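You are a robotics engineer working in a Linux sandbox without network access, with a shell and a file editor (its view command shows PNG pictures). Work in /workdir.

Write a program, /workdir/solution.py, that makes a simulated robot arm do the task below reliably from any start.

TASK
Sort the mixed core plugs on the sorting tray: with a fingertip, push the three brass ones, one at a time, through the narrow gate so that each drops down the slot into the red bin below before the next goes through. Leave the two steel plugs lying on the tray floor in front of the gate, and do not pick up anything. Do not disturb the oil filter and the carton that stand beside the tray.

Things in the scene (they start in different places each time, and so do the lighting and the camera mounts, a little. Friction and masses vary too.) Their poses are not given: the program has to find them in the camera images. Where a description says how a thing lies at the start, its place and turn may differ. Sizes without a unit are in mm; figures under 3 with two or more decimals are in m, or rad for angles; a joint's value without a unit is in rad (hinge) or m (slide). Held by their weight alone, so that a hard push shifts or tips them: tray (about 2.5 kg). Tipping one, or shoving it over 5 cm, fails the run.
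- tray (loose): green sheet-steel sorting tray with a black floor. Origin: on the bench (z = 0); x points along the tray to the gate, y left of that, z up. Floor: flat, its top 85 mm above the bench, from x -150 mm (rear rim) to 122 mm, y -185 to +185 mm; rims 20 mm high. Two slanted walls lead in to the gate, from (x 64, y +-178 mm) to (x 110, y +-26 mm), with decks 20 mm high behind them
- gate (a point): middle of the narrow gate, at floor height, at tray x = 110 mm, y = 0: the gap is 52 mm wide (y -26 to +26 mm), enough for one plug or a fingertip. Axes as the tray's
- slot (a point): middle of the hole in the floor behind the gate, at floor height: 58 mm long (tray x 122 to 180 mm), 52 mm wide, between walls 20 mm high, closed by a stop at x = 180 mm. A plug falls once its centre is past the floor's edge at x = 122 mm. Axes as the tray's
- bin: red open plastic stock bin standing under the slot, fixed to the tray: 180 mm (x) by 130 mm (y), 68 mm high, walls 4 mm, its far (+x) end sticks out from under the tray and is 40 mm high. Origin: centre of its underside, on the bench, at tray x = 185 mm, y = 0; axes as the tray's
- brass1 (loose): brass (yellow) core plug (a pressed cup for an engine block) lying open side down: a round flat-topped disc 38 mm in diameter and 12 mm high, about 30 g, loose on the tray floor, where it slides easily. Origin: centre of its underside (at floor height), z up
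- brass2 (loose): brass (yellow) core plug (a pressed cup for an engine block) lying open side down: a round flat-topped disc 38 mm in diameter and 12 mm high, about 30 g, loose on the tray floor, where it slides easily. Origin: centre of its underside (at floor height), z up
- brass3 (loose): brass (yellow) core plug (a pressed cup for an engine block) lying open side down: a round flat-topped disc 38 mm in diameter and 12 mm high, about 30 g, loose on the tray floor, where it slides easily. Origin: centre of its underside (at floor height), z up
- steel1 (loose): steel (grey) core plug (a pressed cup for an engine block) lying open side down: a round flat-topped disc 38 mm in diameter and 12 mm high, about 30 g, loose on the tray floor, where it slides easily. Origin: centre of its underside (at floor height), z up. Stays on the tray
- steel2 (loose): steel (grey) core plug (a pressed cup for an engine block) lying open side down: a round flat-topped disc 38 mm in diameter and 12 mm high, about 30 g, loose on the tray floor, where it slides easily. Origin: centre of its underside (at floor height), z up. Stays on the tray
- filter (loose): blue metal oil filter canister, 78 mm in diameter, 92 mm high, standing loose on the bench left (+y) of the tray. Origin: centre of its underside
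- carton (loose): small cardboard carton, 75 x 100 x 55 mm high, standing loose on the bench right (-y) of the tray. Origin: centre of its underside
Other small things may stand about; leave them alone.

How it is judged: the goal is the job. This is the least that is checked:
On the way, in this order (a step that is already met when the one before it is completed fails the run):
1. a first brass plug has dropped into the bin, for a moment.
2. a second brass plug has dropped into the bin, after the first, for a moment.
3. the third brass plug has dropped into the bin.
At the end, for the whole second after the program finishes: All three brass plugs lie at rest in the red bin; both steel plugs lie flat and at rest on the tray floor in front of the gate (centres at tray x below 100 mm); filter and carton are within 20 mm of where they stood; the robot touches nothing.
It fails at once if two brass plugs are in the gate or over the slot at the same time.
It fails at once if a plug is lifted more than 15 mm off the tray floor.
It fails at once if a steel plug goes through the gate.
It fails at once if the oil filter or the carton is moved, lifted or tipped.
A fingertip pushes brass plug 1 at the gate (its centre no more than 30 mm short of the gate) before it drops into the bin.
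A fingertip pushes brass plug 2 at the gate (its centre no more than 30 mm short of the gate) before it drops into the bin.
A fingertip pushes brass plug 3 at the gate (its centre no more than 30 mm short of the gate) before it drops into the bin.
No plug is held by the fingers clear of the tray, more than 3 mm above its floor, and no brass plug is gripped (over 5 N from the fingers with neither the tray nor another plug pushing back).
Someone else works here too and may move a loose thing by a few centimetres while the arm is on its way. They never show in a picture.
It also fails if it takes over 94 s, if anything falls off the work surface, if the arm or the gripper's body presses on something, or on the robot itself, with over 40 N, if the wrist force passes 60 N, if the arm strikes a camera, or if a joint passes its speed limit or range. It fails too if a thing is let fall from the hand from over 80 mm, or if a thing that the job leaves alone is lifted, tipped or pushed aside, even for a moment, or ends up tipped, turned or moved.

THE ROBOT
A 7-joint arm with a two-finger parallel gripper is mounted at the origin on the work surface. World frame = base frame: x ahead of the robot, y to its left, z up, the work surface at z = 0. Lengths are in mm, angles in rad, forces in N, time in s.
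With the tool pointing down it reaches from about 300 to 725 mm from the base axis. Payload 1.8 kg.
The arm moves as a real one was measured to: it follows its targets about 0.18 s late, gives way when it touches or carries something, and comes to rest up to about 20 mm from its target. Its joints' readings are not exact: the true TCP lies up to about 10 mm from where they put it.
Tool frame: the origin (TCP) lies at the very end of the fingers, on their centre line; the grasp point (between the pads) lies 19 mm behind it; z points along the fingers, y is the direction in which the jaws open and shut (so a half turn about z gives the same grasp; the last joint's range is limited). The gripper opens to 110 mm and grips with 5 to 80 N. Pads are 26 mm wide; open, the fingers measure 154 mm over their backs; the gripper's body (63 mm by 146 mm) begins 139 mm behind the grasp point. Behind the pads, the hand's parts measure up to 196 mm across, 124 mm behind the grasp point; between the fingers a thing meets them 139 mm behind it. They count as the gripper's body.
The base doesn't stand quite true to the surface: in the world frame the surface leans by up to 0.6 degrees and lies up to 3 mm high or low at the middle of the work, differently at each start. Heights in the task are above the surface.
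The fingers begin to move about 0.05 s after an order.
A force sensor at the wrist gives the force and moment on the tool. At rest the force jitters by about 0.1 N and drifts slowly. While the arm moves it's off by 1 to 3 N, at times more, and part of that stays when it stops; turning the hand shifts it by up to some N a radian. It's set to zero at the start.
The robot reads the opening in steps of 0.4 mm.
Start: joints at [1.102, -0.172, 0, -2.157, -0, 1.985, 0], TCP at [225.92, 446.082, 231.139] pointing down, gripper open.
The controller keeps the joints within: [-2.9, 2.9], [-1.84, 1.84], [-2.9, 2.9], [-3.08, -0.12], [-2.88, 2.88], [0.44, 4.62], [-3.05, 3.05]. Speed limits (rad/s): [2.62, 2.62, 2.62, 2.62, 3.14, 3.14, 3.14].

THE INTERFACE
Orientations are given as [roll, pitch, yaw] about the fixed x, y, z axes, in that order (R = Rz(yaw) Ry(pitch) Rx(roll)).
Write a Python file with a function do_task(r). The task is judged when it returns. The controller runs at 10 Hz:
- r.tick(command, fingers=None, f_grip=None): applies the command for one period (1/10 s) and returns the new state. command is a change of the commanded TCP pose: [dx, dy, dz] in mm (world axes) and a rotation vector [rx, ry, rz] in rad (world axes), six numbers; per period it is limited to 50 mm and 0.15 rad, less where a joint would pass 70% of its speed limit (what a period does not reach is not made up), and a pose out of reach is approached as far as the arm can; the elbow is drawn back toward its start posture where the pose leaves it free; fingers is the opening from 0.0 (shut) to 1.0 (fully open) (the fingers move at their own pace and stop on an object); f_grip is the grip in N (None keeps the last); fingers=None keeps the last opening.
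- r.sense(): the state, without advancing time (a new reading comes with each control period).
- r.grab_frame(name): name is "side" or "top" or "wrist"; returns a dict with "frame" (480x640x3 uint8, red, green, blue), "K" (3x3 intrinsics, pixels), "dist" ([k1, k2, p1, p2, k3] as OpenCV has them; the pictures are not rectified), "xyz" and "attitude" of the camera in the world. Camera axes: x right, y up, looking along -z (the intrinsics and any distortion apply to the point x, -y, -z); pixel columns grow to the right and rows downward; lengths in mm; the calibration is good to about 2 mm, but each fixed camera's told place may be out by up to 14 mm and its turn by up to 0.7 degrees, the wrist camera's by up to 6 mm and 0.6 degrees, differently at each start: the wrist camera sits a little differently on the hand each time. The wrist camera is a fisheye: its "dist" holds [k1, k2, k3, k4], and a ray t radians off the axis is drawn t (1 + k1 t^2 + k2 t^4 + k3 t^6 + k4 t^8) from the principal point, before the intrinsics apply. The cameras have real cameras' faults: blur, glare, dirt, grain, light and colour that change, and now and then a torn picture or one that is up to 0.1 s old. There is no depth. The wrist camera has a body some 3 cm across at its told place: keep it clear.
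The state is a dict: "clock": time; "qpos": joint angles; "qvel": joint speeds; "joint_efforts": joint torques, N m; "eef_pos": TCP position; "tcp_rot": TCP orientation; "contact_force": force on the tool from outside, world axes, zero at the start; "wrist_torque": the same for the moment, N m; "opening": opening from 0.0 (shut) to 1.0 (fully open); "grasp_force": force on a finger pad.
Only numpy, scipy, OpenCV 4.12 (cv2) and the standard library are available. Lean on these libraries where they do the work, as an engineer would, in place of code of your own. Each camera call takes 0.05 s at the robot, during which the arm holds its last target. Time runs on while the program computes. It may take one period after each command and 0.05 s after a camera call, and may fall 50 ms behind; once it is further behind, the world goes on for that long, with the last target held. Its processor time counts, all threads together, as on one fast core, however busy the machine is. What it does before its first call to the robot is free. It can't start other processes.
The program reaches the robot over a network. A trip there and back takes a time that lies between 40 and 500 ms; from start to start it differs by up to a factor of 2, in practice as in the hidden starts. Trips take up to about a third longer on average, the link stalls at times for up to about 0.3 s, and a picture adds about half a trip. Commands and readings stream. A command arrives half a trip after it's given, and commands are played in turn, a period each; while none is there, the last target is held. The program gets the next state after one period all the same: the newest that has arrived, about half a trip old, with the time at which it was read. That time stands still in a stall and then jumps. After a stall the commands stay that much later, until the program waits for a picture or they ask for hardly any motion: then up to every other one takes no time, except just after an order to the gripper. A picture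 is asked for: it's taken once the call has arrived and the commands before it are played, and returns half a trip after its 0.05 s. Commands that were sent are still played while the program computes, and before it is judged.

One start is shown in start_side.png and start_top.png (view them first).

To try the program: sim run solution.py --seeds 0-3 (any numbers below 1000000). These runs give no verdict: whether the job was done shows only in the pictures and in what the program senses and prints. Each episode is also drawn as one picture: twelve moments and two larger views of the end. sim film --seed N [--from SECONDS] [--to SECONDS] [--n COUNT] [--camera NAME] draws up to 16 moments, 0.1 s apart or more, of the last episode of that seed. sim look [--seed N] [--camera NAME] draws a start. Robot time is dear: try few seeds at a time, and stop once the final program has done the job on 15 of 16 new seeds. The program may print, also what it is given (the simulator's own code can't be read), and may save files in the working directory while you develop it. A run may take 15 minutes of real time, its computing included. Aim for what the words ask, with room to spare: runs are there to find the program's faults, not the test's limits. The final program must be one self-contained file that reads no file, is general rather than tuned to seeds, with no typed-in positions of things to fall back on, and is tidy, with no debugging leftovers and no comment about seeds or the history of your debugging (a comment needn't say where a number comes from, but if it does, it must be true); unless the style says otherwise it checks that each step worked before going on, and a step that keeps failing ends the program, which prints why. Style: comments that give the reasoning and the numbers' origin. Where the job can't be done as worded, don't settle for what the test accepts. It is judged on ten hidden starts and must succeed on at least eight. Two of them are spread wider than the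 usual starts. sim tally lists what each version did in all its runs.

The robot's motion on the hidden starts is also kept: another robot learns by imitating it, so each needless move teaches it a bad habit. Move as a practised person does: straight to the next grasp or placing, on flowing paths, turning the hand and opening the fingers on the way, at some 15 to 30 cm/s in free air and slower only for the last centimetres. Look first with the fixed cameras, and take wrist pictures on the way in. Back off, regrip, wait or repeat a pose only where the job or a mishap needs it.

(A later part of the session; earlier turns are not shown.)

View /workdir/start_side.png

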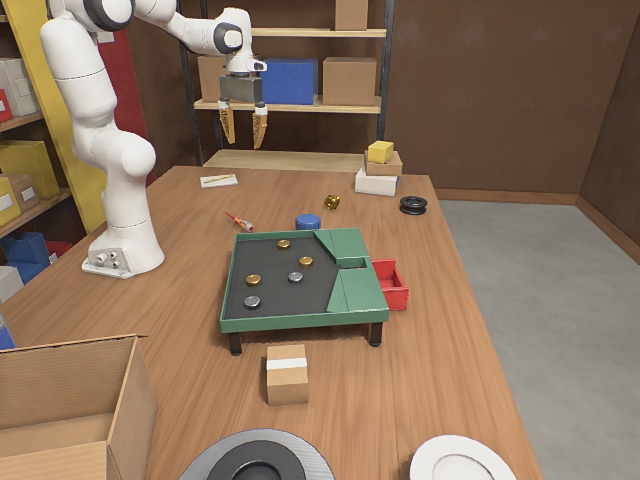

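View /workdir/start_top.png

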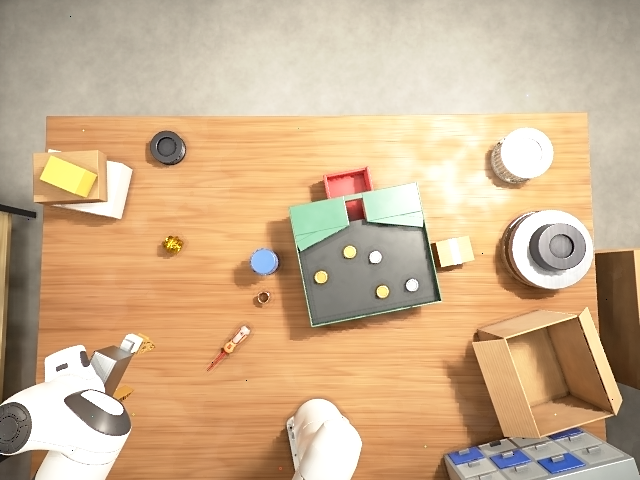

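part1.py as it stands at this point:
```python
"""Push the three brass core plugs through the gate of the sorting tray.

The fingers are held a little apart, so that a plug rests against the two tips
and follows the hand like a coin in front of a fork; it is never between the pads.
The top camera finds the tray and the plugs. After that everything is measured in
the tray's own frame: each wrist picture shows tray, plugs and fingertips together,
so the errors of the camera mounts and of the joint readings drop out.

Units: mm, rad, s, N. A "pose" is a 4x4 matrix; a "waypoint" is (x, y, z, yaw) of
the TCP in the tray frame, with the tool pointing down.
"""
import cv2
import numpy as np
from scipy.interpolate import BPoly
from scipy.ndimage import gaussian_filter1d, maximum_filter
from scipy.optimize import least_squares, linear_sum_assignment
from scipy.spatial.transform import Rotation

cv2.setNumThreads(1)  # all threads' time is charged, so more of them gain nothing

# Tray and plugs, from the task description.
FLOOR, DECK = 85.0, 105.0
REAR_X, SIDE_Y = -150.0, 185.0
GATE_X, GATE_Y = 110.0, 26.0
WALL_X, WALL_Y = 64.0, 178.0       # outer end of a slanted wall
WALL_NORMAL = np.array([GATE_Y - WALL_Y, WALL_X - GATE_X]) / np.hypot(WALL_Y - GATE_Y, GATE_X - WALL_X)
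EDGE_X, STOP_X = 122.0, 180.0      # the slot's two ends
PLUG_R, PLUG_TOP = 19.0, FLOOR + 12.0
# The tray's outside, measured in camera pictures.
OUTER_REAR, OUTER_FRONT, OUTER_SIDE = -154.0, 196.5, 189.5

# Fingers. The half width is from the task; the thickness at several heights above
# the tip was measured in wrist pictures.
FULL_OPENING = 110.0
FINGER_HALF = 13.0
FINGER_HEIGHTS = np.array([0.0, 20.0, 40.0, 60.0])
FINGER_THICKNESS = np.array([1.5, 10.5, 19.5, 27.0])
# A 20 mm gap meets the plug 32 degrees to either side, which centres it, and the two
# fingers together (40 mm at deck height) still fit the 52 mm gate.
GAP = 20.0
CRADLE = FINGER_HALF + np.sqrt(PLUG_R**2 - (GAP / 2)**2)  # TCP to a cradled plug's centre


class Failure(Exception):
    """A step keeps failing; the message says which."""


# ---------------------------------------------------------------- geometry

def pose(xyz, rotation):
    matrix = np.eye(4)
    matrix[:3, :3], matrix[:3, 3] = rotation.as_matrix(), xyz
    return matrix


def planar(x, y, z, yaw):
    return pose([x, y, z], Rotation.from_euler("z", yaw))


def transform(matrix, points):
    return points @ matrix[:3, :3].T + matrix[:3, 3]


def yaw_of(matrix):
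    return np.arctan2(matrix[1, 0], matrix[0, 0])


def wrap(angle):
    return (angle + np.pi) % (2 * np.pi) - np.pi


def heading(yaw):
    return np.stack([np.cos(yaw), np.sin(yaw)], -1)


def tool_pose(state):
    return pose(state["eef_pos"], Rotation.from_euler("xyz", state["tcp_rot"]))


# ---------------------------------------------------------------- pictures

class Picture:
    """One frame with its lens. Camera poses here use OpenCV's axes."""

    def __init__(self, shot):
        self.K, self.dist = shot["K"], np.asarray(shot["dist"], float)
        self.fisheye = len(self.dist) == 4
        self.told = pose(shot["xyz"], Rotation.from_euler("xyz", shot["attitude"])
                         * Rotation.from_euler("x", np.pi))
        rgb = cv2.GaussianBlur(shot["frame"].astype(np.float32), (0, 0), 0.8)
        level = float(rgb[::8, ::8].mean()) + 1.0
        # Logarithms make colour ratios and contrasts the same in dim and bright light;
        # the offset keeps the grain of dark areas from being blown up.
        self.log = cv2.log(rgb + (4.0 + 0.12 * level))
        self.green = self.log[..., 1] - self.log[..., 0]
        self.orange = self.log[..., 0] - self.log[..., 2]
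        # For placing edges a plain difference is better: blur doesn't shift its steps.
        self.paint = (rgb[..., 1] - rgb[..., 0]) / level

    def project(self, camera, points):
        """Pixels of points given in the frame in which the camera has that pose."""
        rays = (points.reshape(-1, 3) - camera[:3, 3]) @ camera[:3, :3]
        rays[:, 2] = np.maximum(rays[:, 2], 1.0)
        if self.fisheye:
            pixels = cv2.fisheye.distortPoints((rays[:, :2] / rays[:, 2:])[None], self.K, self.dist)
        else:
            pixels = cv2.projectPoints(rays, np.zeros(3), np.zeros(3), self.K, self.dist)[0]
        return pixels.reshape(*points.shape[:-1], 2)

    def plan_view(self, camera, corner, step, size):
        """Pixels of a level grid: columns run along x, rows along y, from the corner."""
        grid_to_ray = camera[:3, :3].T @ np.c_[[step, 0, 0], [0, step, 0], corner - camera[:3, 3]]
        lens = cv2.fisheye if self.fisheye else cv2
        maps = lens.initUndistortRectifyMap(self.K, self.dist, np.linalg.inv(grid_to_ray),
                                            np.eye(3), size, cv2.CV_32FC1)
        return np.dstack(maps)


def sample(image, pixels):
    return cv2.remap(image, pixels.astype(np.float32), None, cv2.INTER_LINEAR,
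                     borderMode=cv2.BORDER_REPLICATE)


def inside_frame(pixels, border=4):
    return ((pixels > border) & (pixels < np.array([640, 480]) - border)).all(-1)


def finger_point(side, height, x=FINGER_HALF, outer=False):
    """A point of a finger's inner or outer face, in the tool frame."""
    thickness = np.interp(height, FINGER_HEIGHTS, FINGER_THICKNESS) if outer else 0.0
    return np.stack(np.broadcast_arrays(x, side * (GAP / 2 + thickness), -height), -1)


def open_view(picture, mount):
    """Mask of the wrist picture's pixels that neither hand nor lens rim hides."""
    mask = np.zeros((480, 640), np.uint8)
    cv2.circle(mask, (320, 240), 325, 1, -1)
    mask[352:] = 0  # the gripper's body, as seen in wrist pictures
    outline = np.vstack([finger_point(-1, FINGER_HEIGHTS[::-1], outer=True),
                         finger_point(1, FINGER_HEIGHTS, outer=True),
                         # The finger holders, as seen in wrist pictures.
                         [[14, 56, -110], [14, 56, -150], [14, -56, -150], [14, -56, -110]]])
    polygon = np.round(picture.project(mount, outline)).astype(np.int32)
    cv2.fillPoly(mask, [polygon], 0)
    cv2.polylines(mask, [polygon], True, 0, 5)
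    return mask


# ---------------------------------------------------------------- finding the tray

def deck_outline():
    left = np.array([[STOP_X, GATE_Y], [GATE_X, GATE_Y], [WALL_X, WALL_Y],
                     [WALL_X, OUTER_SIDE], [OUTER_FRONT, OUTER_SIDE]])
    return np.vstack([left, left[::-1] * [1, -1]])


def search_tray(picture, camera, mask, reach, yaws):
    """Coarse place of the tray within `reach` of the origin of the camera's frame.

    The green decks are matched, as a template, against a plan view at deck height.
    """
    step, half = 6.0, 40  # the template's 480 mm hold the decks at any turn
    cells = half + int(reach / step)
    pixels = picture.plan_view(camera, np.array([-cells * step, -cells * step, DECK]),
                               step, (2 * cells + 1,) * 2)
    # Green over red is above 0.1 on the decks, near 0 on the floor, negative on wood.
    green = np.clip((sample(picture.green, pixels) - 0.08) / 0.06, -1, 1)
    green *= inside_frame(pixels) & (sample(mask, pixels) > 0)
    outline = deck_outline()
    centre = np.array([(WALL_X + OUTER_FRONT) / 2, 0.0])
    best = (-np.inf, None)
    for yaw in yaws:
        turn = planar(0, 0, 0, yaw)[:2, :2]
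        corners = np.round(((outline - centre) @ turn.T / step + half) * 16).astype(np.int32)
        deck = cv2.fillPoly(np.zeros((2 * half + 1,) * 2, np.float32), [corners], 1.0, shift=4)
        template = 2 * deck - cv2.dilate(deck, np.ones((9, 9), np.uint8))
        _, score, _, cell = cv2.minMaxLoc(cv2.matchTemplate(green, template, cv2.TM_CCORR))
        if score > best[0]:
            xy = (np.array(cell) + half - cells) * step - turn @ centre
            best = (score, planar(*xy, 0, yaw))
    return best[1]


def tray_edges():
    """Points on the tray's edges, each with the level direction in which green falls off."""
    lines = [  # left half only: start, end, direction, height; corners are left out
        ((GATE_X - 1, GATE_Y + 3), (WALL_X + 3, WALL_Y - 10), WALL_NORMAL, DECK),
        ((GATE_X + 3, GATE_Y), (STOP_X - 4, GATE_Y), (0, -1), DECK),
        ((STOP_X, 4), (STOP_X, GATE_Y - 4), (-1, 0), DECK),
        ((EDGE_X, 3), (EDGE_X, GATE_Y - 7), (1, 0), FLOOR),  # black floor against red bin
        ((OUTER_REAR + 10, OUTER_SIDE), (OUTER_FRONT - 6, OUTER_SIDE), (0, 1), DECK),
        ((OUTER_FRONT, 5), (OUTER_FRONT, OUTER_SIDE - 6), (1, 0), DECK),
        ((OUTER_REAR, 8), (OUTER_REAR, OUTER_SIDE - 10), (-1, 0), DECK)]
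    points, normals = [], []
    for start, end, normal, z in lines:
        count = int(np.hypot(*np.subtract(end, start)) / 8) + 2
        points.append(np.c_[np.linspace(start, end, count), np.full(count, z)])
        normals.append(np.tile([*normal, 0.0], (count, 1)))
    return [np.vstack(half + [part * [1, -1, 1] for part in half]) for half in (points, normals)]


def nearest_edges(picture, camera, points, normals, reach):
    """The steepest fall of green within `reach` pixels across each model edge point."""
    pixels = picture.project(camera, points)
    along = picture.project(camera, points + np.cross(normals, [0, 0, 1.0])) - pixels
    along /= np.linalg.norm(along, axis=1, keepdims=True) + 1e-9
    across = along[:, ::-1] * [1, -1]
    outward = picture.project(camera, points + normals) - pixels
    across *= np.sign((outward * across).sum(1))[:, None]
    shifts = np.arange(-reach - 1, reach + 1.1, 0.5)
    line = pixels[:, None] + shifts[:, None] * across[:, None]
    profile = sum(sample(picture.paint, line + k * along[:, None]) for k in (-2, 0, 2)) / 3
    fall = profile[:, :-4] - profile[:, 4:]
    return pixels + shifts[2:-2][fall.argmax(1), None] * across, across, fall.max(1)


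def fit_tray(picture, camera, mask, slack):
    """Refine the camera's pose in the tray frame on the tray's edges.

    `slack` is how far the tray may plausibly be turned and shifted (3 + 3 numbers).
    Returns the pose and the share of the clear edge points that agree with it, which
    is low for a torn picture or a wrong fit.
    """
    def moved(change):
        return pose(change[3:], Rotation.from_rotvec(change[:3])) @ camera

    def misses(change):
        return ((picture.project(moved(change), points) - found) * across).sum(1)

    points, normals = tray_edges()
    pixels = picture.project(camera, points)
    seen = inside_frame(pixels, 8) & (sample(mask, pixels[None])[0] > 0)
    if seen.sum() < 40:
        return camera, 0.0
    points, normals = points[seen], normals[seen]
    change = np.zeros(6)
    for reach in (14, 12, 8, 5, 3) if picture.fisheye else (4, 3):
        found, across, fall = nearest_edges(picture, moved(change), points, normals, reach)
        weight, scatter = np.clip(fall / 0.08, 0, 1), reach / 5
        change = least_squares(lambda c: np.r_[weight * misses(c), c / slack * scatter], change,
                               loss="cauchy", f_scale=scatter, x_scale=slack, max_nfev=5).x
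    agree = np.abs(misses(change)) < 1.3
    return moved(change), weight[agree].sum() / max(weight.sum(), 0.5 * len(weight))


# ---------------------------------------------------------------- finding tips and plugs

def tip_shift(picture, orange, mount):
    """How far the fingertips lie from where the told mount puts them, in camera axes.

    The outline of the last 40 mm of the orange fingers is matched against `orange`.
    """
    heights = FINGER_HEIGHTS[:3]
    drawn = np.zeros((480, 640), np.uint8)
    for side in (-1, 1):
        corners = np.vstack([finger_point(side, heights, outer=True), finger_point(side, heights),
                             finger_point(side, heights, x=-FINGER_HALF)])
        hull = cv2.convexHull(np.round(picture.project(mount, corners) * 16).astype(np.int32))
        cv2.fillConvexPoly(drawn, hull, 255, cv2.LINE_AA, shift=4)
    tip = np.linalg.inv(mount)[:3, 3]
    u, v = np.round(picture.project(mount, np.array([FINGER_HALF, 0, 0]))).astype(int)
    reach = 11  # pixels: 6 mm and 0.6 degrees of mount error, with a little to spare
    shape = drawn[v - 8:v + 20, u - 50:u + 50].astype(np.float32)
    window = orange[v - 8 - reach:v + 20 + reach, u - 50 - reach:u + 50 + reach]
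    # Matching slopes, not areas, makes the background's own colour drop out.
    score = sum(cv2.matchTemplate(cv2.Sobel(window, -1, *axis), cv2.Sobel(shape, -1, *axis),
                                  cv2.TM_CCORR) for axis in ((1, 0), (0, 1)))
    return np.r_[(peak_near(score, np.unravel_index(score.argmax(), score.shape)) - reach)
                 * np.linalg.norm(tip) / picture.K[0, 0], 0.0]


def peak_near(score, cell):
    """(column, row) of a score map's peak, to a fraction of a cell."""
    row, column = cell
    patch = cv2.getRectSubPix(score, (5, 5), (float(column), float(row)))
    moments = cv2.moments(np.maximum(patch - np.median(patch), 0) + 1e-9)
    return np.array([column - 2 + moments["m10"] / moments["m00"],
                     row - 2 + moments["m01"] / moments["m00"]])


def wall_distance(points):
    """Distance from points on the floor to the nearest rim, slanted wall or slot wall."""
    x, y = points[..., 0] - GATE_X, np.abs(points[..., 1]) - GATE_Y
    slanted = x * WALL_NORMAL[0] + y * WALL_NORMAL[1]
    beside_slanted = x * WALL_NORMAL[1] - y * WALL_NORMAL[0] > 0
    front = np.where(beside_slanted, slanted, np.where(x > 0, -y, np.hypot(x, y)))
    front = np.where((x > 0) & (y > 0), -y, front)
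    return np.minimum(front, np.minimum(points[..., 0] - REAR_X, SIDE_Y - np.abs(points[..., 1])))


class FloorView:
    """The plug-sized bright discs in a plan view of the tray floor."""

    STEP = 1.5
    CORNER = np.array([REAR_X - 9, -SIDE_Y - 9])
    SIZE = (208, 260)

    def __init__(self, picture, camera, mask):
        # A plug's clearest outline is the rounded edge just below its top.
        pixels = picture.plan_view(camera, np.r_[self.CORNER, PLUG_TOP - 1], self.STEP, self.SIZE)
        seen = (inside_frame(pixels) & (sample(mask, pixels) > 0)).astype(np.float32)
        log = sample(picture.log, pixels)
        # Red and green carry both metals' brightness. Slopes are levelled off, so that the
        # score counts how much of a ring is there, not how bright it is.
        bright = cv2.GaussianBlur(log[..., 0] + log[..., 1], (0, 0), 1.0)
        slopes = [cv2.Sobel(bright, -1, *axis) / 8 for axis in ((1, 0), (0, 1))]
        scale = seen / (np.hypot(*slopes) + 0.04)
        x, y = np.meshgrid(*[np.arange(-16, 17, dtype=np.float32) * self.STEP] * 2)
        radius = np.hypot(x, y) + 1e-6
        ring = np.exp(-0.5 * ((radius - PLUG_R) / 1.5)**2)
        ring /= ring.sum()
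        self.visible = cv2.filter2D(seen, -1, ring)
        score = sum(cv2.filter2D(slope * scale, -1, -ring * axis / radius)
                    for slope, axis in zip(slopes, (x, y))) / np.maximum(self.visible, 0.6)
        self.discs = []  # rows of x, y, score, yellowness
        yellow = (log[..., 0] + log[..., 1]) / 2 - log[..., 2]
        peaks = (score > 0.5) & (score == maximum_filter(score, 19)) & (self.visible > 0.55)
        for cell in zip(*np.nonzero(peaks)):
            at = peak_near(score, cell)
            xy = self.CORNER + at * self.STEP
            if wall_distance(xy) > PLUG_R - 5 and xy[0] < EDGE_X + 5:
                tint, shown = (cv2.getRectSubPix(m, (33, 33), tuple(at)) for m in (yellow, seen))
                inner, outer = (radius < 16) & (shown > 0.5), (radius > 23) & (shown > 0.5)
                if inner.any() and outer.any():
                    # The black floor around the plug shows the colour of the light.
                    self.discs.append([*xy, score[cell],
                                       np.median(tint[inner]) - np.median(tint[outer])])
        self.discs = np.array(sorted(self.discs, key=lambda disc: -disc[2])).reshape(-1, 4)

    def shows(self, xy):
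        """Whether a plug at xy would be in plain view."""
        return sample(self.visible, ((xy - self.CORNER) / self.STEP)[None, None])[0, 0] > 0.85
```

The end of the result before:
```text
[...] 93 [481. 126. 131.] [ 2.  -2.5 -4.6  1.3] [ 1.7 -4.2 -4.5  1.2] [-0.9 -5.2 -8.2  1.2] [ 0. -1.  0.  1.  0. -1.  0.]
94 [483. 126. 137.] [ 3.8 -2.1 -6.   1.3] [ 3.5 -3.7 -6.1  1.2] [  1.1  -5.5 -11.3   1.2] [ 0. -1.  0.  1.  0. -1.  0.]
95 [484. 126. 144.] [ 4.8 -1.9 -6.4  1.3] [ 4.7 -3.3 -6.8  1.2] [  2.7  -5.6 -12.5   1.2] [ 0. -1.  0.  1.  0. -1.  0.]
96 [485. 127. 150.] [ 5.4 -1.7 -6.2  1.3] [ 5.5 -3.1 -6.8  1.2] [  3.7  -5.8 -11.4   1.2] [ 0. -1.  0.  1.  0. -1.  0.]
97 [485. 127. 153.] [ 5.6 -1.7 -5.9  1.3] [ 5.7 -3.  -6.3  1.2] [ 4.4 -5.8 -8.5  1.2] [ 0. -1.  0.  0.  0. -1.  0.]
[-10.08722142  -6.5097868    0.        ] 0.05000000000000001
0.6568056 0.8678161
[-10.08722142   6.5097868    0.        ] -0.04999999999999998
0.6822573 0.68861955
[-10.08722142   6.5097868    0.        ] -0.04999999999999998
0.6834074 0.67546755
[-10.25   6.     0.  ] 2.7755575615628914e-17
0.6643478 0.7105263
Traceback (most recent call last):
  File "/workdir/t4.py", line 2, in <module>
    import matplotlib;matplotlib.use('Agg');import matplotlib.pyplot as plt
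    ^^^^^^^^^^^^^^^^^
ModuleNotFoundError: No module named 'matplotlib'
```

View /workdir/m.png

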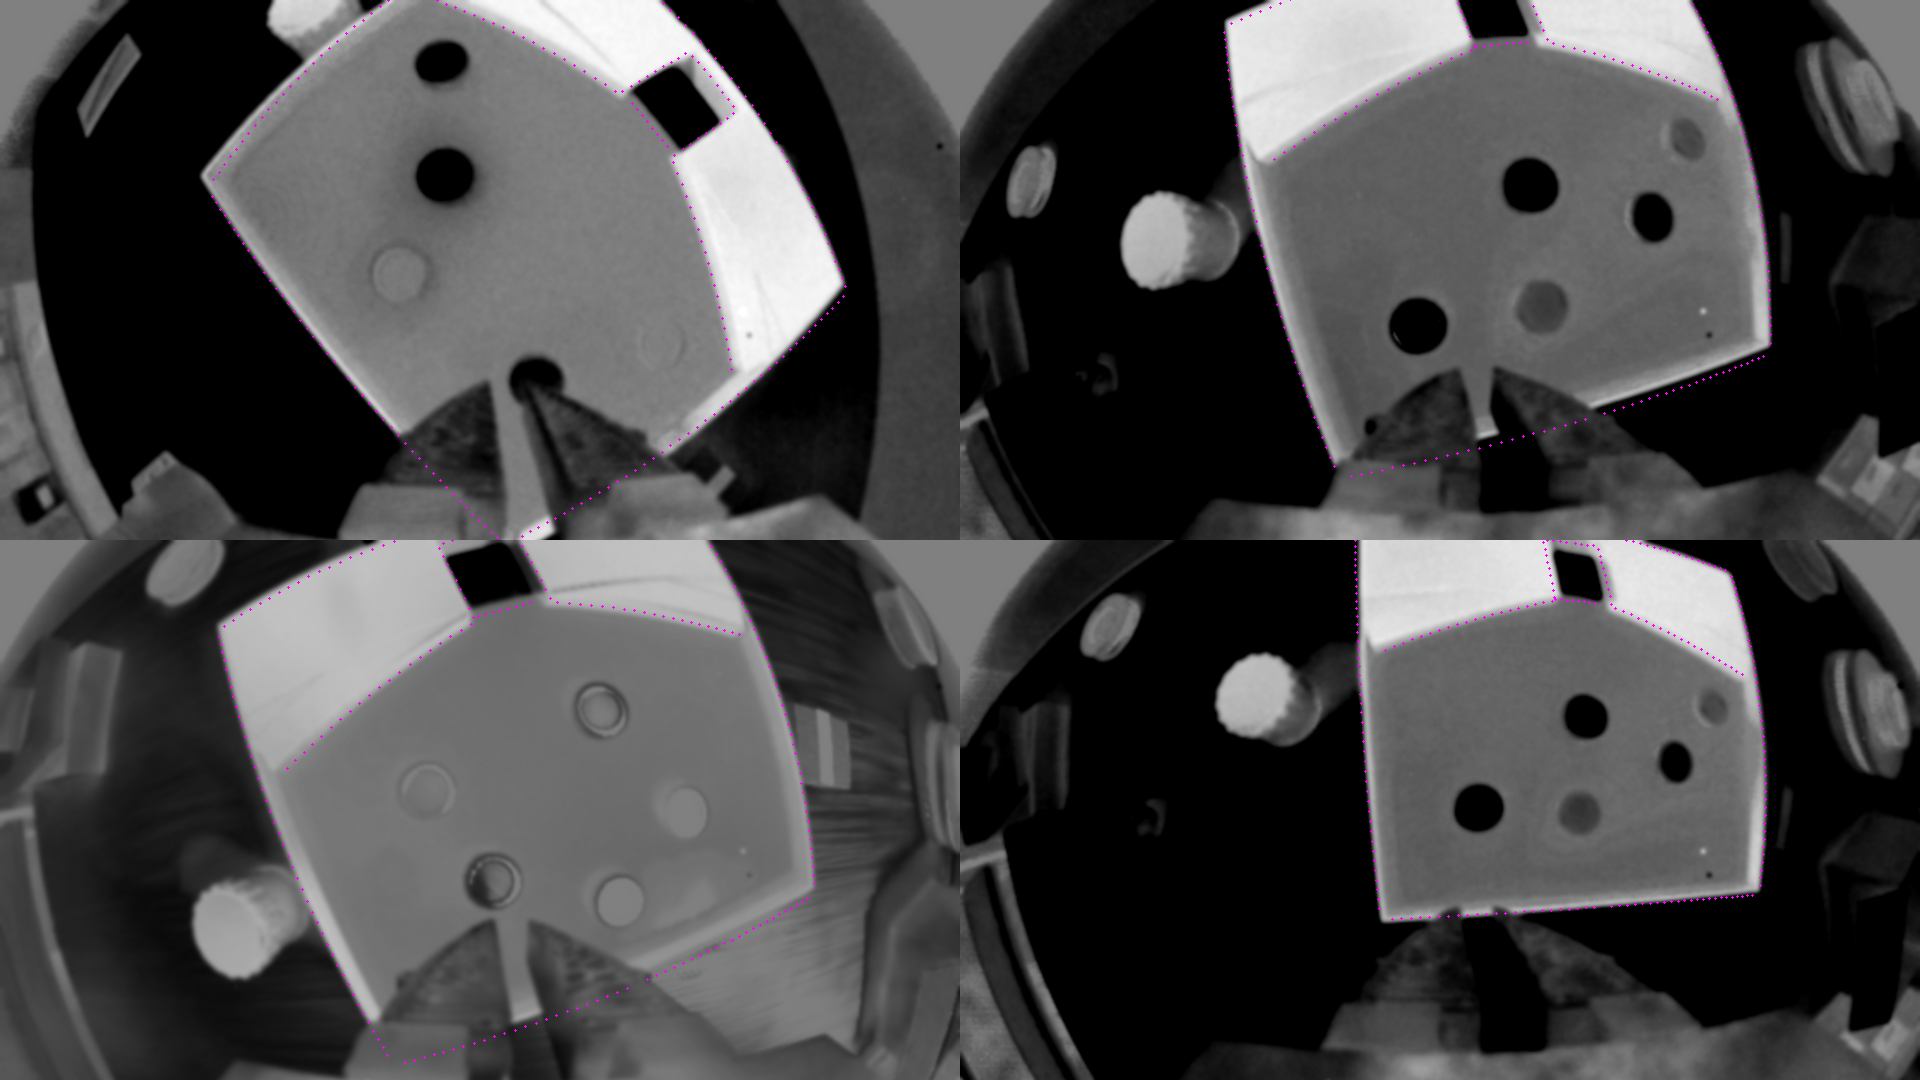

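```bash
cd /workdir; python3 - <<'E'
s=open('part1.py').read()
a=s.index("def tray_edges");b=s.index("def nearest_edges")
s=s[:a]+'''def tray_edges(eye, fine):
    """Points on the tray's edges, each with the level direction in which green falls off.

    Where the eye sees a wall's face, the green ends at the wall's foot, and the top is
    only a change of shade: good for the fine fit, but misleading before it.
    """
    slanted = ((GATE_X - 1, GATE_Y + 3), (WALL_X + 3, WALL_Y - 10), WALL_NORMAL)
    lines = [  # left half only: start, end, direction, height; corners are left out
        (*slanted, DECK), (*slanted, FLOOR),
        ((GATE_X + 3, GATE_Y), (STOP_X - 4, GATE_Y), (0, -1), DECK),
        ((STOP_X, 4), (STOP_X, GATE_Y - 4), (-1, 0), DECK),
        ((EDGE_X, 3), (EDGE_X, GATE_Y - 7), (1, 0), FLOOR),  # black floor against red bin
        ((OUTER_REAR + 10, OUTER_SIDE), (OUTER_FRONT - 6, OUTER_SIDE), (0, 1), DECK),
        ((OUTER_FRONT, 5), (OUTER_FRONT, OUTER_SIDE - 6), (1, 0), DECK),
        ((OUTER_REAR, 8), (OUTER_REAR, OUTER_SIDE - 10), (-1, 0), DECK)]
    points, normals = [], []
    for start, end, normal, z in lines:
        count = int(np.hypot(*np.subtract(end, start)) / 8) + 2
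        for mirror in ([1, 1], [1, -1]):
            line, out = np.linspace(start, end, count) * mirror, np.multiply(normal, mirror)
            face_seen = (eye[:2] - line[0]) @ out > 0
            if z == DECK:
                wanted = fine or not face_seen
            else:
                wanted = face_seen or start[0] == EDGE_X
            if wanted:
                points.append(np.c_[line, np.full(count, z)])
                normals.append(np.tile([*out, 0.0], (count, 1)))
    return np.vstack(points), np.vstack(normals)


'''+s[b:]
s=s.replace("def nearest_edges(picture, camera,","def nearest_edges(picture, image, camera,").replace("sample(picture.paint, line","sample(image, line")
a=s.index("    points, normals = tray_edges()");b=s.index("        weight, scatter")
s=s[:a]+'''    change = np.zeros(6)
    for reach, fine in ((12, False), (6, False), (3, True), (2, True))[0 if picture.fisheye else 1:]:
        points, normals = tray_edges(moved(change)[:3, 3], fine)
        pixels = picture.project(moved(change), points)
        seen = inside_frame(pixels, 8) & (sample(mask, pixels[None])[0] > 0)
        if seen.sum() < 40:
            return camera, 0.0
        points, normals = points[seen], normals[seen]
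        found, across, fall = nearest_edges(picture, picture.paint if fine else picture.green,
                                            moved(change), points, normals, reach)
'''+s[b:]
s=s.replace("reach / 5","max(reach / 4, 0.6)")
open('part1.py','w').write(s)
E
OMP_NUM_THREADS=1 python3 t1.py | cut -c1-170
cat > part2.py <<'E'


# ---------------------------------------------------------------- planning a push

PUSH_END = EDGE_X + 14   # the plug falls at the edge; the rest covers the arm's errors
LINED_UP = GATE_X - 12   # from here on the plug is pushed straight along the slot
# Half widths of the two fingers together, at a plug's top and at a wall's top.
WIDTH_AT_PLUG = GAP / 2 + np.interp(PLUG_TOP - FLOOR, FINGER_HEIGHTS, FINGER_THICKNESS)
WIDTH_AT_WALL = GAP / 2 + np.interp(DECK - FLOOR - 3, FINGER_HEIGHTS, FINGER_THICKNESS)
FINGER_CORNERS = np.array([[x, y] for x in (-FINGER_HALF, FINGER_HALF)
                           for y in (-WIDTH_AT_WALL, WIDTH_AT_WALL)])


class Push:
    """A smooth way for one plug, clear of the others and the walls, found by sampling.

    The plug follows a Bezier curve and the hand turns with it, so that the plug always
    lies in front of the tips. A way is described by nine numbers: first direction; length
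    of the first and the last leg; two middle control points' offsets; the hand's first
    turn away from the direction (of use beside a wall); room between tips and plug on landing.
    """

    LOW = np.array([-2.2, 3, 3, -130, -130, -130, -130, -0.4, 5])
    HIGH = np.array([2.2, 110, 90, 130, 130, 130, 130, 0.4, 12])

    def __init__(self, plug, others, aside=False):
        """Plan through the gate, or with `aside` a short straight way out of the traffic."""
        self.plug, self.aside = plug, aside
        self.start, self.others = plug.xy, np.array([other.xy for other in others])
        self.random = np.random.default_rng(0)
        shapes = self.random.uniform(self.LOW, self.HIGH, (900, 9))
        shapes[:, 3:7] *= self.random.uniform(0, 1, (900, 1))**2  # mostly gentle bends
        self.improve(shapes, 7)

    def refresh(self, others):
        """Adapt the way to the plugs' latest places."""
        self.start, self.others = self.plug.xy, np.array([other.xy for other in others])
        self.improve(self.shape[None], 2)

    def improve(self, shapes, rounds):
        """Cross-entropy search: draw new shapes around the best so far."""
        for _ in range(rounds):
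            best = shapes[np.argsort(self.rate(shapes)[0])[:10]]
            drawn = self.random.normal(size=(120, 9)) * (0.6 * best.std(0) + 0.01 * self.HIGH)
            shapes = np.clip(np.vstack([best, best[np.arange(120) % min(len(best), 4)] + drawn]),
                             self.LOW, self.HIGH)
        cost, room = self.rate(shapes)
        pick = cost.argmin()
        self.shape, self.cost, self.room = shapes[pick], cost[pick], room[pick]

    def ways(self, shapes, count):
        """The plug's places and the hand's yaws; the first entry is the hand's landing."""
        direction = heading(shapes[:, 0])
        if self.aside:
            length = np.linspace(0, 1, count)[:, None] * (25 + shapes[:, 1, None, None])
            xy = self.start + length * direction[:, None]
            yaw = np.repeat(shapes[:, :1], count, 1)
        else:
            end = np.array([max(LINED_UP, min(self.start[0] + 25, PUSH_END - 1)), 0.0])
            second = self.start + shapes[:, 1:2] * direction
            fifth = end - shapes[:, 2:3] * [1, 0]
            control = np.stack(np.broadcast_arrays(
                self.start, second, (2 * second + fifth) / 3 + shapes[:, 3:5],
                (second + 2 * fifth) / 3 + shapes[:, 5:7], fifth, end))
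            curve, along = BPoly(control[:, None], [0, 1]), np.linspace(0, 1, count)
            xy, tangent = (curve(along, order).transpose(1, 0, 2) for order in (0, 1))
            yaw = np.arctan2(tangent[..., 1], tangent[..., 0])
        gone = np.cumsum(np.linalg.norm(np.diff(xy, axis=1, prepend=xy[:, :1]), axis=2), 1)
        yaw = yaw + shapes[:, 7:8] * np.clip(1 - gone / 60, 0, 1)
        landing = xy[:, 0] - shapes[:, 8:9] * heading(yaw[:, 0])
        return np.concatenate([landing[:, None], xy], 1), np.c_[yaw[:, 0], yaw]

    def rooms(self, xy, yaw):
        """Free room of plug and of fingers, each to the nearest other plug and wall."""
        forward = heading(yaw)
        left = forward[..., ::-1] * [-1, 1]
        tcp = xy - CRADLE * forward
        plug_plug = fingers_plug = np.inf
        for other in self.others:
            plug_plug = np.minimum(plug_plug, np.linalg.norm(xy - other, axis=-1) - 2 * PLUG_R)
            fingers_plug = np.minimum(fingers_plug, np.hypot(
                np.maximum(np.abs(((other - tcp) * forward).sum(-1)) - FINGER_HALF, 0),
                np.maximum(np.abs(((other - tcp) * left).sum(-1)) - WIDTH_AT_PLUG, 0)) - PLUG_R)
        fingers_wall = np.min([wall_distance(tcp + x * forward + y * left)
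                               for x, y in FINGER_CORNERS], 0)
        return plug_plug, fingers_plug, wall_distance(xy) - PLUG_R, fingers_wall

    def rate(self, shapes):
        """Each shape's cost (about mm of travel) and the least room along it."""
        xy, yaw = self.ways(shapes, 22)
        rooms = np.array(self.rooms(xy, yaw))
        # The plug's room at its start is given: it only counts if the way makes it less.
        given = np.minimum(rooms[[0, 2], :, 1:2], 0)
        rooms[[0, 2]] -= given
        rooms[[0, 2], :, 0] = np.inf
        # Wanted: 14 mm to other plugs, and the 7 mm to the walls that the gate allows.
        lack = np.maximum(np.array([14, 14, 7, 7])[:, None, None] - rooms, 0)
        room = rooms.min((0, 2))
        step = np.linalg.norm(np.diff(xy, axis=1), axis=2)
        turn = np.abs(np.diff(yaw, axis=1))
        cost = (step.sum(1) + 25 * turn.sum(1) + 400 * (turn**2 / (step + 1)).sum(1)
                + 1.5 * (lack.max(2)**2).sum(0) + 2 * (lack**2).mean(2).sum(0)
                + 3 * lack[3, :, 0]**2 + 60 * np.maximum(2 - room, 0)
                + 1.5 * (self.HIGH[8] - shapes[:, 8])**2 + 400 * shapes[:, 7]**2
                # Turned further than this, the wrist camera loses sight of the gate.
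                + 500 * np.maximum(np.abs(yaw).max(1) - 1.7, 0))
        if self.aside:  # end well away from the gate
            cost += 10 * np.maximum(130 - np.linalg.norm(xy[:, -1] - [GATE_X, 0], axis=1), 0)
        return cost, room

    def waypoints(self):
        """The TCP's (x, y, yaw) from the landing to the end of the push."""
        xy, yaw = (part[0] for part in self.ways(self.shape[None], 80))
        if not self.aside:
            xy, yaw = np.vstack([xy, [PUSH_END, 0]]), np.r_[yaw, 0]
        return np.c_[xy - CRADLE * heading(yaw), yaw]
E
cat part1.py part2.py > pp.py; cat > t6.py <<'E'
from pp import *
import time,sys
class P:
    def __init__(s,xy,b):s.xy=np.array(xy);s.brass=b
rng=np.random.default_rng(1);rooms=[];ims=[];tt=[];bad=[]
dist=int(sys.argv[1])
for it in range(200):
    L=[]
    while len(L)<5:
        p=rng.uniform([-100,-140],[40,140])
        if all(np.linalg.norm(p-q)>62 for q in L) and wall_distance(p)>35:L.append(p)
    while dist:
        k=rng.integers(5);p=L[k]+heading(rng.uniform(0,7))*rng.uniform(20,40)
        if wall_distance(p)>21 and all(np.linalg.norm(p-q)>40 for j,q in enumerate(L) if j!=k):L[k]=p;break
    pl=[P(p,i<3) for i,p in enumerate(L)];im=np.full((400,320,3),255,np.uint8);U=lambda p:tuple(np.round(np.add(p,[165,200])).astype(int).tolist())
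    X,Y=np.meshgrid(np.arange(320)-165,np.arange(400)-200);im[wall_distance(np.dstack([X,Y]))<0]=(90,160,90)
    for p in pl:cv2.circle(im,U(p.xy),19,(0,200,255) if p.brass else (130,130,130),-1)
    rr=[]
    while any(p.brass for p in pl):
        t=time.process_time();c=[Push(p,[q for q in pl if q is not p]) for p in pl if p.brass];tt.append((time.process_time()-t)/len(c))
        b=min(c,key=lambda c:c.cost);rr.append(b.room);pl.remove(b.plug);w=b.waypoints()
        cv2.polylines(im,[np.array([U(x[:2]+CRADLE*heading(x[2])) for x in w])],False,(0,0,255))
        cv2.polylines(im,[np.array([U(transform(planar(*w[0,:2],0,w[0,2]),np.r_[c,0])[:2]) for c in FINGER_CORNERS[[0,1,3,2]]])],True,(255,0,0))
    cv2.putText(im,str(np.round(rr,1)),(20,30),0,.5,(0,0,0));rooms.append(min(rr));ims.append(im)
print(np.percentile(rooms,[0,1,2,5,10,25,50]),np.mean(tt))
o=np.argsort(rooms);sel=[ims[i] for i in o[:12]]+ims[:6]
cv2.imwrite('m.png',np.vstack([np.hstack(sel[i:i+6]) for i in(0,6,12)]))
E
OMP_NUM_THREADS=1 python3 t6.py 0;OMP_NUM_THREADS=1 python3 t6.py 1
```

View /workdir/m.png

```text
d/p2_389027.pk
top 0.95564514 5 [-98.34  35.46   0.85   0.29] [-62.18 138.12   0.85   0.32] [ 26.92 -76.75   0.84   0.27] [ 23.55 125.69   0.84  -0.05] [-35.44 -54.21   0.84  -0.05]
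0.93 [-1.2 -0.6] [-1.2 -0.6] 56 0:(-1.5 0.3 s0.84 y0.63) 1:(-1.9 0.4 s0.82 y0.58) 2:(0.1 -0.7 s0.86 y0.62) 3:(-1.5 0.4 s0.82 y0.04) 4:(-0.6 -0.6 s0.84 y0.03)
0.97 [-1.5  0.7] [-1.3 -0.1] 46 1:(-1.6 0.0 s0.79 y0.55) 2:(-0.1 -1.1 s0.82 y0.61) 3:(-1.5 0.0 s0.76 y0.04) 4:(-0.7 -1.4 s0.79 y0.03)
0.83 [-1.4 -0.9] [-1.3 -0.5] 48 2:(-0.6 -1.0 s0.84 y0.65) 3:(-2.1 0.1 s0.79 y0.04)
0.99 [-1.3 -0.9] [-1.3 -0.6] 49 3:(-1.3 -0.0 s0.81 y0.05)
0.76 [-0.8 -0.7] [-1.2 -0.6] 54 0:(-1.7 0.7 s0.83 y0.56) 1:(-2.2 -0.5 s0.89 y0.65) 2:(0.0 -1.0 s0.82 y0.66) 3:(-3.4 -0.1 s0.86 y0.04) 4:(-0.3 -1.8 s0.73 y0.03)
0.98 [-1.  -0.8] [-1.2 -0.6] 63 0:(-1.7 0.7 s0.81 y0.59) 1:(-1.2 -0.1 s0.87 y0.64) 2:(-0.4 -0.8 s0.79 y0.57) 3:(-0.1 1.4 s0.85 y0.02) 4:(-0.9 -0.7 s0.75 y0.04)
d/p2_409882.pk
top 0.9528379 5 [  7.75 133.48   0.87   0.36] [-30.7   21.21   0.86   0.36] [-97.5  -48.67   0.86   0.32] [-48.88 -87.92   0.83  -0.08] [ 36.51 -88.92   0.82  -0.08]
0.89 [-0.5 -3. ] [-0.5 -3. ] 67 0:(-2.2 1.7 s0.85 y0.53) 1:(-1.1 1.2 s0.82 y0.45) 2:(-2.2 1.5 s0.83 y0.40) 3:(-1.4 1.1 s0.82 y-0.06) 4:(-1.2 0.9 s0.85 y-0.05)
0.88 [-0.3 -3.1] [-0.4 -3.1] 54 0:(-2.0 1.0 s0.83 y0.54) 1:(-2.0 -0.3 s0.78 y0.39) 2:(-2.8 -0.8 s0.72 y0.07) 3:(-1.9 -0.5 s0.78 y-0.07) 4:(-2.0 -0.2 s0.82 y-0.06)
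0.83 [-1.2 -3. ] [-0.5 -3. ] 55 0:(-2.3 1.7 s0.84 y0.51) 3:(-4.1 0.9 s0.80 y-0.08) 4:(-1.9 -0.3 s0.81 y-0.07)
0.97 [-0.3 -2.7] [-0.4 -2.9] 66 0:(-1.4 1.1 s0.85 y0.61)
0.77 [-1.7 -3.1] [-0.7 -2.9] 68 0:(-3.0 1.4 s0.87 y0.55) 1:(-0.9 -0.6 s0.85 y0.48) 2:(-1.4 -1.8 s0.82 y0.19) 4:(0.2 -0.8 s0.76 y-0.06)
0.97 [-0.4 -2.4] [-0.7 -2.8] 76 0:(-1.5 2.1 s0.85 y0.57) 1:(-1.5 0.7 s0.80 y0.50) 2:(-2.3 0.8 s0.77 y0.44) 2:(-24.7 -37.8 s0.50 y-0.01) 3:(-1.6 0.7 s0.76 y-0.04) 4:(-1.1 
d/p2_410140.pk
top 0.9437852 5 [  21.39 -120.42    0.84   -0.01] [ 27.68 118.75   0.83   0.36] [-60.51 -88.83   0.82   0.32] [-22.51  50.59   0.82   0.34] [-85.16  21.9    0.8    0.02]
0.82 [-5.1  2.8] [-5.1  2.8] 79 0:(0.7 -0.9 s0.87 y0.01) 1:(-0.5 0.7 s0.86 y0.72) 1:(-126.7 41.6 s0.56 y0.01) 2:(-0.9 -0.1 s0.87 y0.76) 3:(-0.0 0.4 s0.79 y0.80) 4:(-1.0 0
0.92 [-5.  3.] [-5.   2.8] 87 0:(0.6 -0.9 s0.84 y0.02) 1:(0.0 0.5 s0.77 y0.69) 2:(-1.0 -0.5 s0.86 y0.75) 3:(-0.4 0.1 s0.80 y0.74) 4:(-0.8 0.1 s0.81 y-0.02)
0.89 [-5.8  2.8] [-5.2  2.8] 83 0:(-1.1 -0.6 s0.87 y0.00) 1:(-1.3 0.4 s0.77 y0.57) 1:(-47.1 41.8 s0.55 y-0.02) 2:(-2.4 0.2 s0.89 y0.77)
1.00 [-4.5  2.6] [-5.1  2.8] 85 0:(-2.0 0.6 s0.91 y0.00) 1:(-3.9 42.4 s0.55 y-0.02)
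0.74 [-4.1  2.6] [-4.9  2.8] 83 0:(0.6 -1.5 s0.74 y-0.02) 0:(-1.2 43.7 s0.51 y-0.00) 1:(-0.9 0.5 s0.85 y0.62) 3:(-0.7 0.4 s0.79 y0.58) 4:(-0.4 0.2 s0.84 y-0.02)
0.89 [-6.7  4.5] [-4.9  2.8] 72 0:(-1.3 -0.2 s0.75 y-0.01) 1:(-0.8 0.6 s0.86 y0.74) 2:(39.9 -8.5 s0.54 y0.00) 3:(-1.3 1.1 s0.76 y0.66) 4:(-1.2 0.2 s0.73 y-0.06) 4:(-40.4 
d/p2_414275.pk
top 0.99659824 5 [ 3.11 14.42  0.82  0.25] [-30.14 -72.25   0.8    0.25] [-77.07  24.57   0.8    0.03] [  25.64 -123.13    0.8     0.05] [-69.44 105.8    0.79   0.25]
0.85 [ 1.1 -6.3] [ 1.1 -6.3] 71 0:(-1.2 0.2 s0.88 y0.77) 1:(-1.4 -0.4 s0.91 y0.82) 2:(-1.0 0.5 s0.83 y-0.07) 3:(-0.3 -1.4 s0.88 y-0.06) 4:(-1.7 1.7 s0.83 y0.77) 4:(-56.8 
0.87 [ 1.1 -5.1] [ 1.1 -5.7] 81 0:(-1.2 0.2 s0.84 y0.75) 1:(-1.3 -0.9 s0.89 y0.75) 2:(-0.7 0.2 s0.81 y-0.07) 3:(-0.5 -1.2 s0.86 y-0.06) 4:(-1.4 1.1 s0.76 y0.74)
0.80 [ 1.6 -5.1] [ 1.3 -5.4] 80 0:(-2.1 -0.5 s0.79 y0.83) 1:(-3.2 -0.5 s0.88 y0.70) 1:(11.7 41.8 s0.52 y-0.01) 3:(-1.1 -1.7 s0.84 y-0.06)
0.98 [ 1.6 -5.4] [ 1.4 -5.4] 82 4:(103.9 56.3 s0.52 y0.00)
0.81 [ 3.4 -6.3] [ 1.5 -5.4] 78 0:(-0.8 0.3 s0.86 y0.75) 2:(-0.7 1.6 s0.83 y-0.05) 3:(-0.9 -1.6 s0.76 y-0.06) 4:(-1.6 2.0 s0.81 y0.43) 4:(-2.8 46.5 s0.54 y-0.02)
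0.91 [ 2.1 -5.5] [ 1.6 -5.4] 76 0:(-1.5 0.4 s0.85 y0.76) 1:(-2.2 0.2 s0.79 y0.78) 2:(-1.5 1.0 s0.75 y-0.05) 3:(-1.2 -0.4 s0.72 y-0.05) 4:(-1.2 1.5 s0.77 y0.53) 4:(-52.4 3
d/p2_416198.pk
top 0.9455627 5 [-46.51 -61.85   0.88   0.3 ] [  34.91 -110.57    0.87   -0.05] [25.37 88.    0.87  0.28] [-66.72  97.1    0.86   0.25] [-80.36  21.38   0.85  -0.03]
0.87 [1.3 3.2] [1.3 3.2] 69 0:(-0.4 -0.2 s0.82 y0.47) 1:(0.5 -0.8 s0.83 y0.06) 2:(-0.4 0.8 s0.85 y0.46) 3:(-1.4 1.2 s0.84 y0.43) 4:(-1.4 0.7 s0.76 y-0.01)
0.90 [0.5 3.1] [0.9 3.2] 68 0:(-0.6 -1.1 s0.80 y0.53) 1:(-0.3 -1.0 s0.81 y0.05) 2:(-0.1 -0.0 s0.80 y0.40) 4:(-0.7 0.7 s0.76 y0.04)
0.91 [1.2 3.6] [1.  3.3] 65 1:(-0.4 -1.7 s0.74 y0.05) 2:(-1.7 -0.3 s0.84 y0.38)
0.96 [1.2 3.2] [1.  3.3] 69
0.80 [1.3 3.8] [1.  3.4] 71 1:(0.6 -1.0 s0.75 y0.01) 2:(-1.2 0.1 s0.55 y0.04) 3:(-1.6 0.6 s0.77 y0.20) 4:(-0.2 0.6 s0.79 y0.06)
0.97 [1.  3.1] [1.  3.3] 66 0:(-0.6 -0.3 s0.81 y0.46) 1:(-0.5 -1.0 s0.80 y0.05) 2:(0.4 -0.2 s0.71 y0.17) 4:(-0.9 0.3 s0.69 y0.03)
d/p2_418157.pk
top 0.9591837 5 [14.77 -4.73  0.84  0.37] [ -8.85 137.79   0.84  -0.02] [ -39.37 -103.24    0.84    0.39] [-78.04  -9.69   0.84   0.4 ] [-53.24  62.47   0.83  -0.02]
0.87 [ 0.2 -0.6] [ 0.2 -0.6] 79 0:(-0.2 -0.4 s0.83 y0.67) 1:(-1.2 1.5 s0.82 y-0.01) 1:(49.1 18.1 s0.50 y-0.00) 2:(-0.3 -1.4 s0.84 y0.68) 3:(-0.9 -0.5 s0.83 y0.69) 4:(-0.9
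0.98 [ 0.4 -1.1] [ 0.3 -1. ] 71 0:(-0.5 -0.6 s0.79 y0.67) 1:(-0.8 1.4 s0.76 y-0.01) 1:(49.3 14.7 s0.54 y-0.00) 2:(-1.0 -1.1 s0.85 y0.69) 3:(-1.2 -0.4 s0.79 y0.68) 4:(-1.1
0.89 [0.  0.9] [ 0.3 -0.4] 79 0:(-2.7 0.1 s0.83 y0.68) 1:(-2.1 1.5 s0.86 y-0.01) 1:(-44.8 15.3 s0.51 y-0.02) 2:(-2.3 -0.7 s0.88 y0.71)
0.99 [ 0.3 -1. ] [ 0.3 -0.5] 71 1:(-1.5 2.0 s0.89 y0.01)
0.76 [ 1.3 -1.8] [ 0.3 -1.1] 81 0:(-1.0 -0.2 s0.80 y0.64) 1:(-1.7 2.0 s0.89 y-0.01) 3:(-1.5 0.4 s0.82 y0.66) 4:(-1.3 0.6 s0.85 y-0.01)
0.93 [ 0.7 -1.8] [ 0.3 -1.2] 81 0:(-1.1 -0.1 s0.79 y0.61) 1:(-0.8 2.3 s0.84 y-0.02) 2:(-0.9 -0.5 s0.82 y0.67) 3:(-1.5 0.3 s0.77 y0.66) 4:(-1.1 0.5 s0.82 y-0.01)
d/p2_440166.pk
top 0.99659866 5 [11.64 90.3   0.87 -0.05] [-55.67 -70.92   0.87  -0.05] [ 25.46 -32.21   0.85   0.39] [-55.69  71.74   0.85   0.4 ] [-98.49  -4.77   0.84   0.38]
0.88 [-1.9  1.7] [-1.9  1.7] 70 0:(-1.1 1.0 s0.81 y-0.03) 1:(-1.2 0.3 s0.79 y-0.03) 2:(-0.9 0.2 s0.82 y0.46) 3:(-1.5 1.2 s0.78 y0.39) 4:(-1.1 0.9 s0.63 y0.08)
0.86 [-1.9  1.6] [-1.9  1.7] 82 0:(-1.3 1.0 s0.79 y-0.03) 1:(-1.4 -0.1 s0.72 y-0.03) 2:(-1.0 0.2 s0.79 y0.42) 3:(-2.0 1.3 s0.75 y0.48)
0.87 [-2.   1.7] [-1.9  1.7] 70 0:(-1.6 1.1 s0.84 y-0.03) 2:(-0.7 0.9 s0.70 y0.20)
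0.99 [-2.   1.9] [-1.9  1.7] 72
0.79 [-2.1  2.1] [-2.   1.8] 72 0:(-1.0 1.1 s0.84 y-0.03) 2:(0.8 0.5 s0.73 y0.60) 3:(-0.7 1.5 s0.84 y0.57) 4:(-0.7 1.6 s0.83 y0.40)
0.96 [-2.4  2.1] [-2.1  1.8] 68 0:(-1.1 1.4 s0.77 y-0.03) 1:(-1.1 1.1 s0.72 y-0.03) 2:(-0.3 1.1 s0.78 y0.60) 3:(-1.5 1.4 s0.81 y0.57) 4:(-1.1 1.6 s0.75 y0.47)
d/p2_446448.pk
top 0.9760468 5 [-53.8  -74.67   0.86  -0.07] [25.32 37.    0.86  0.39] [-41.26  22.7    0.86  -0.05] [   5.83 -120.03    0.85    0.37] [-71.92 117.9    0.83   0.35]
0.88 [2.2 1.2] [2.2 1.2] 72 0:(0.1 -0.7 s0.84 y-0.01) 1:(-0.4 -0.1 s0.78 y0.31) 2:(-1.0 0.1 s0.77 y-0.00) 3:(0.7 -0.7 s0.85 y0.49) 4:(-2.2 0.8 s0.76 y0.27)
0.91 [2.3 1.7] [2.3 1.4] 78 0:(-0.1 -1.2 s0.83 y-0.00) 1:(0.0 -0.1 s0.76 y0.46) 2:(-0.5 0.0 s0.75 y0.00) 3:(0.6 -0.9 s0.83 y0.53) 4:(-2.5 0.3 s0.71 y0.33)
0.84 [2.3 1.4] [2.3 1.4] 73 1:(-1.2 0.2 s0.76 y0.42) 3:(-0.9 -0.8 s0.77 y0.33)
0.98 [2.1 0.9] [2.2 1.3] 70
0.76 [1.9 1.3] [2.2 1.3] 67 1:(4.6 5.5 s0.73 y0.46) 2:(-6.0 2.9 s0.70 y0.00) 3:(-8.0 1.8 s0.78 y0.46) 4:(-6.0 -0.1 s0.71 y0.36)
0.94 [2.5 1.4] [2.2 1.3] 75 0:(-1.6 -0.5 s0.79 y0.00) 1:(-0.6 0.6 s0.78 y0.50) 2:(-0.7 0.4 s0.78 y-0.01) 3:(0.4 -0.7 s0.78 y0.52) 4:(-1.1 0.4 s0.80 y0.53)
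[-1.5608662  -0.20885784  2.45320766  4.11013898  5.56939109  6.7138451
  6.90612578] 0.06181502472499993
[-19.          -4.42457657  -2.04953607   2.47740275   4.65323924
   6.58114681   6.94483581] 0.0667802993561111
```

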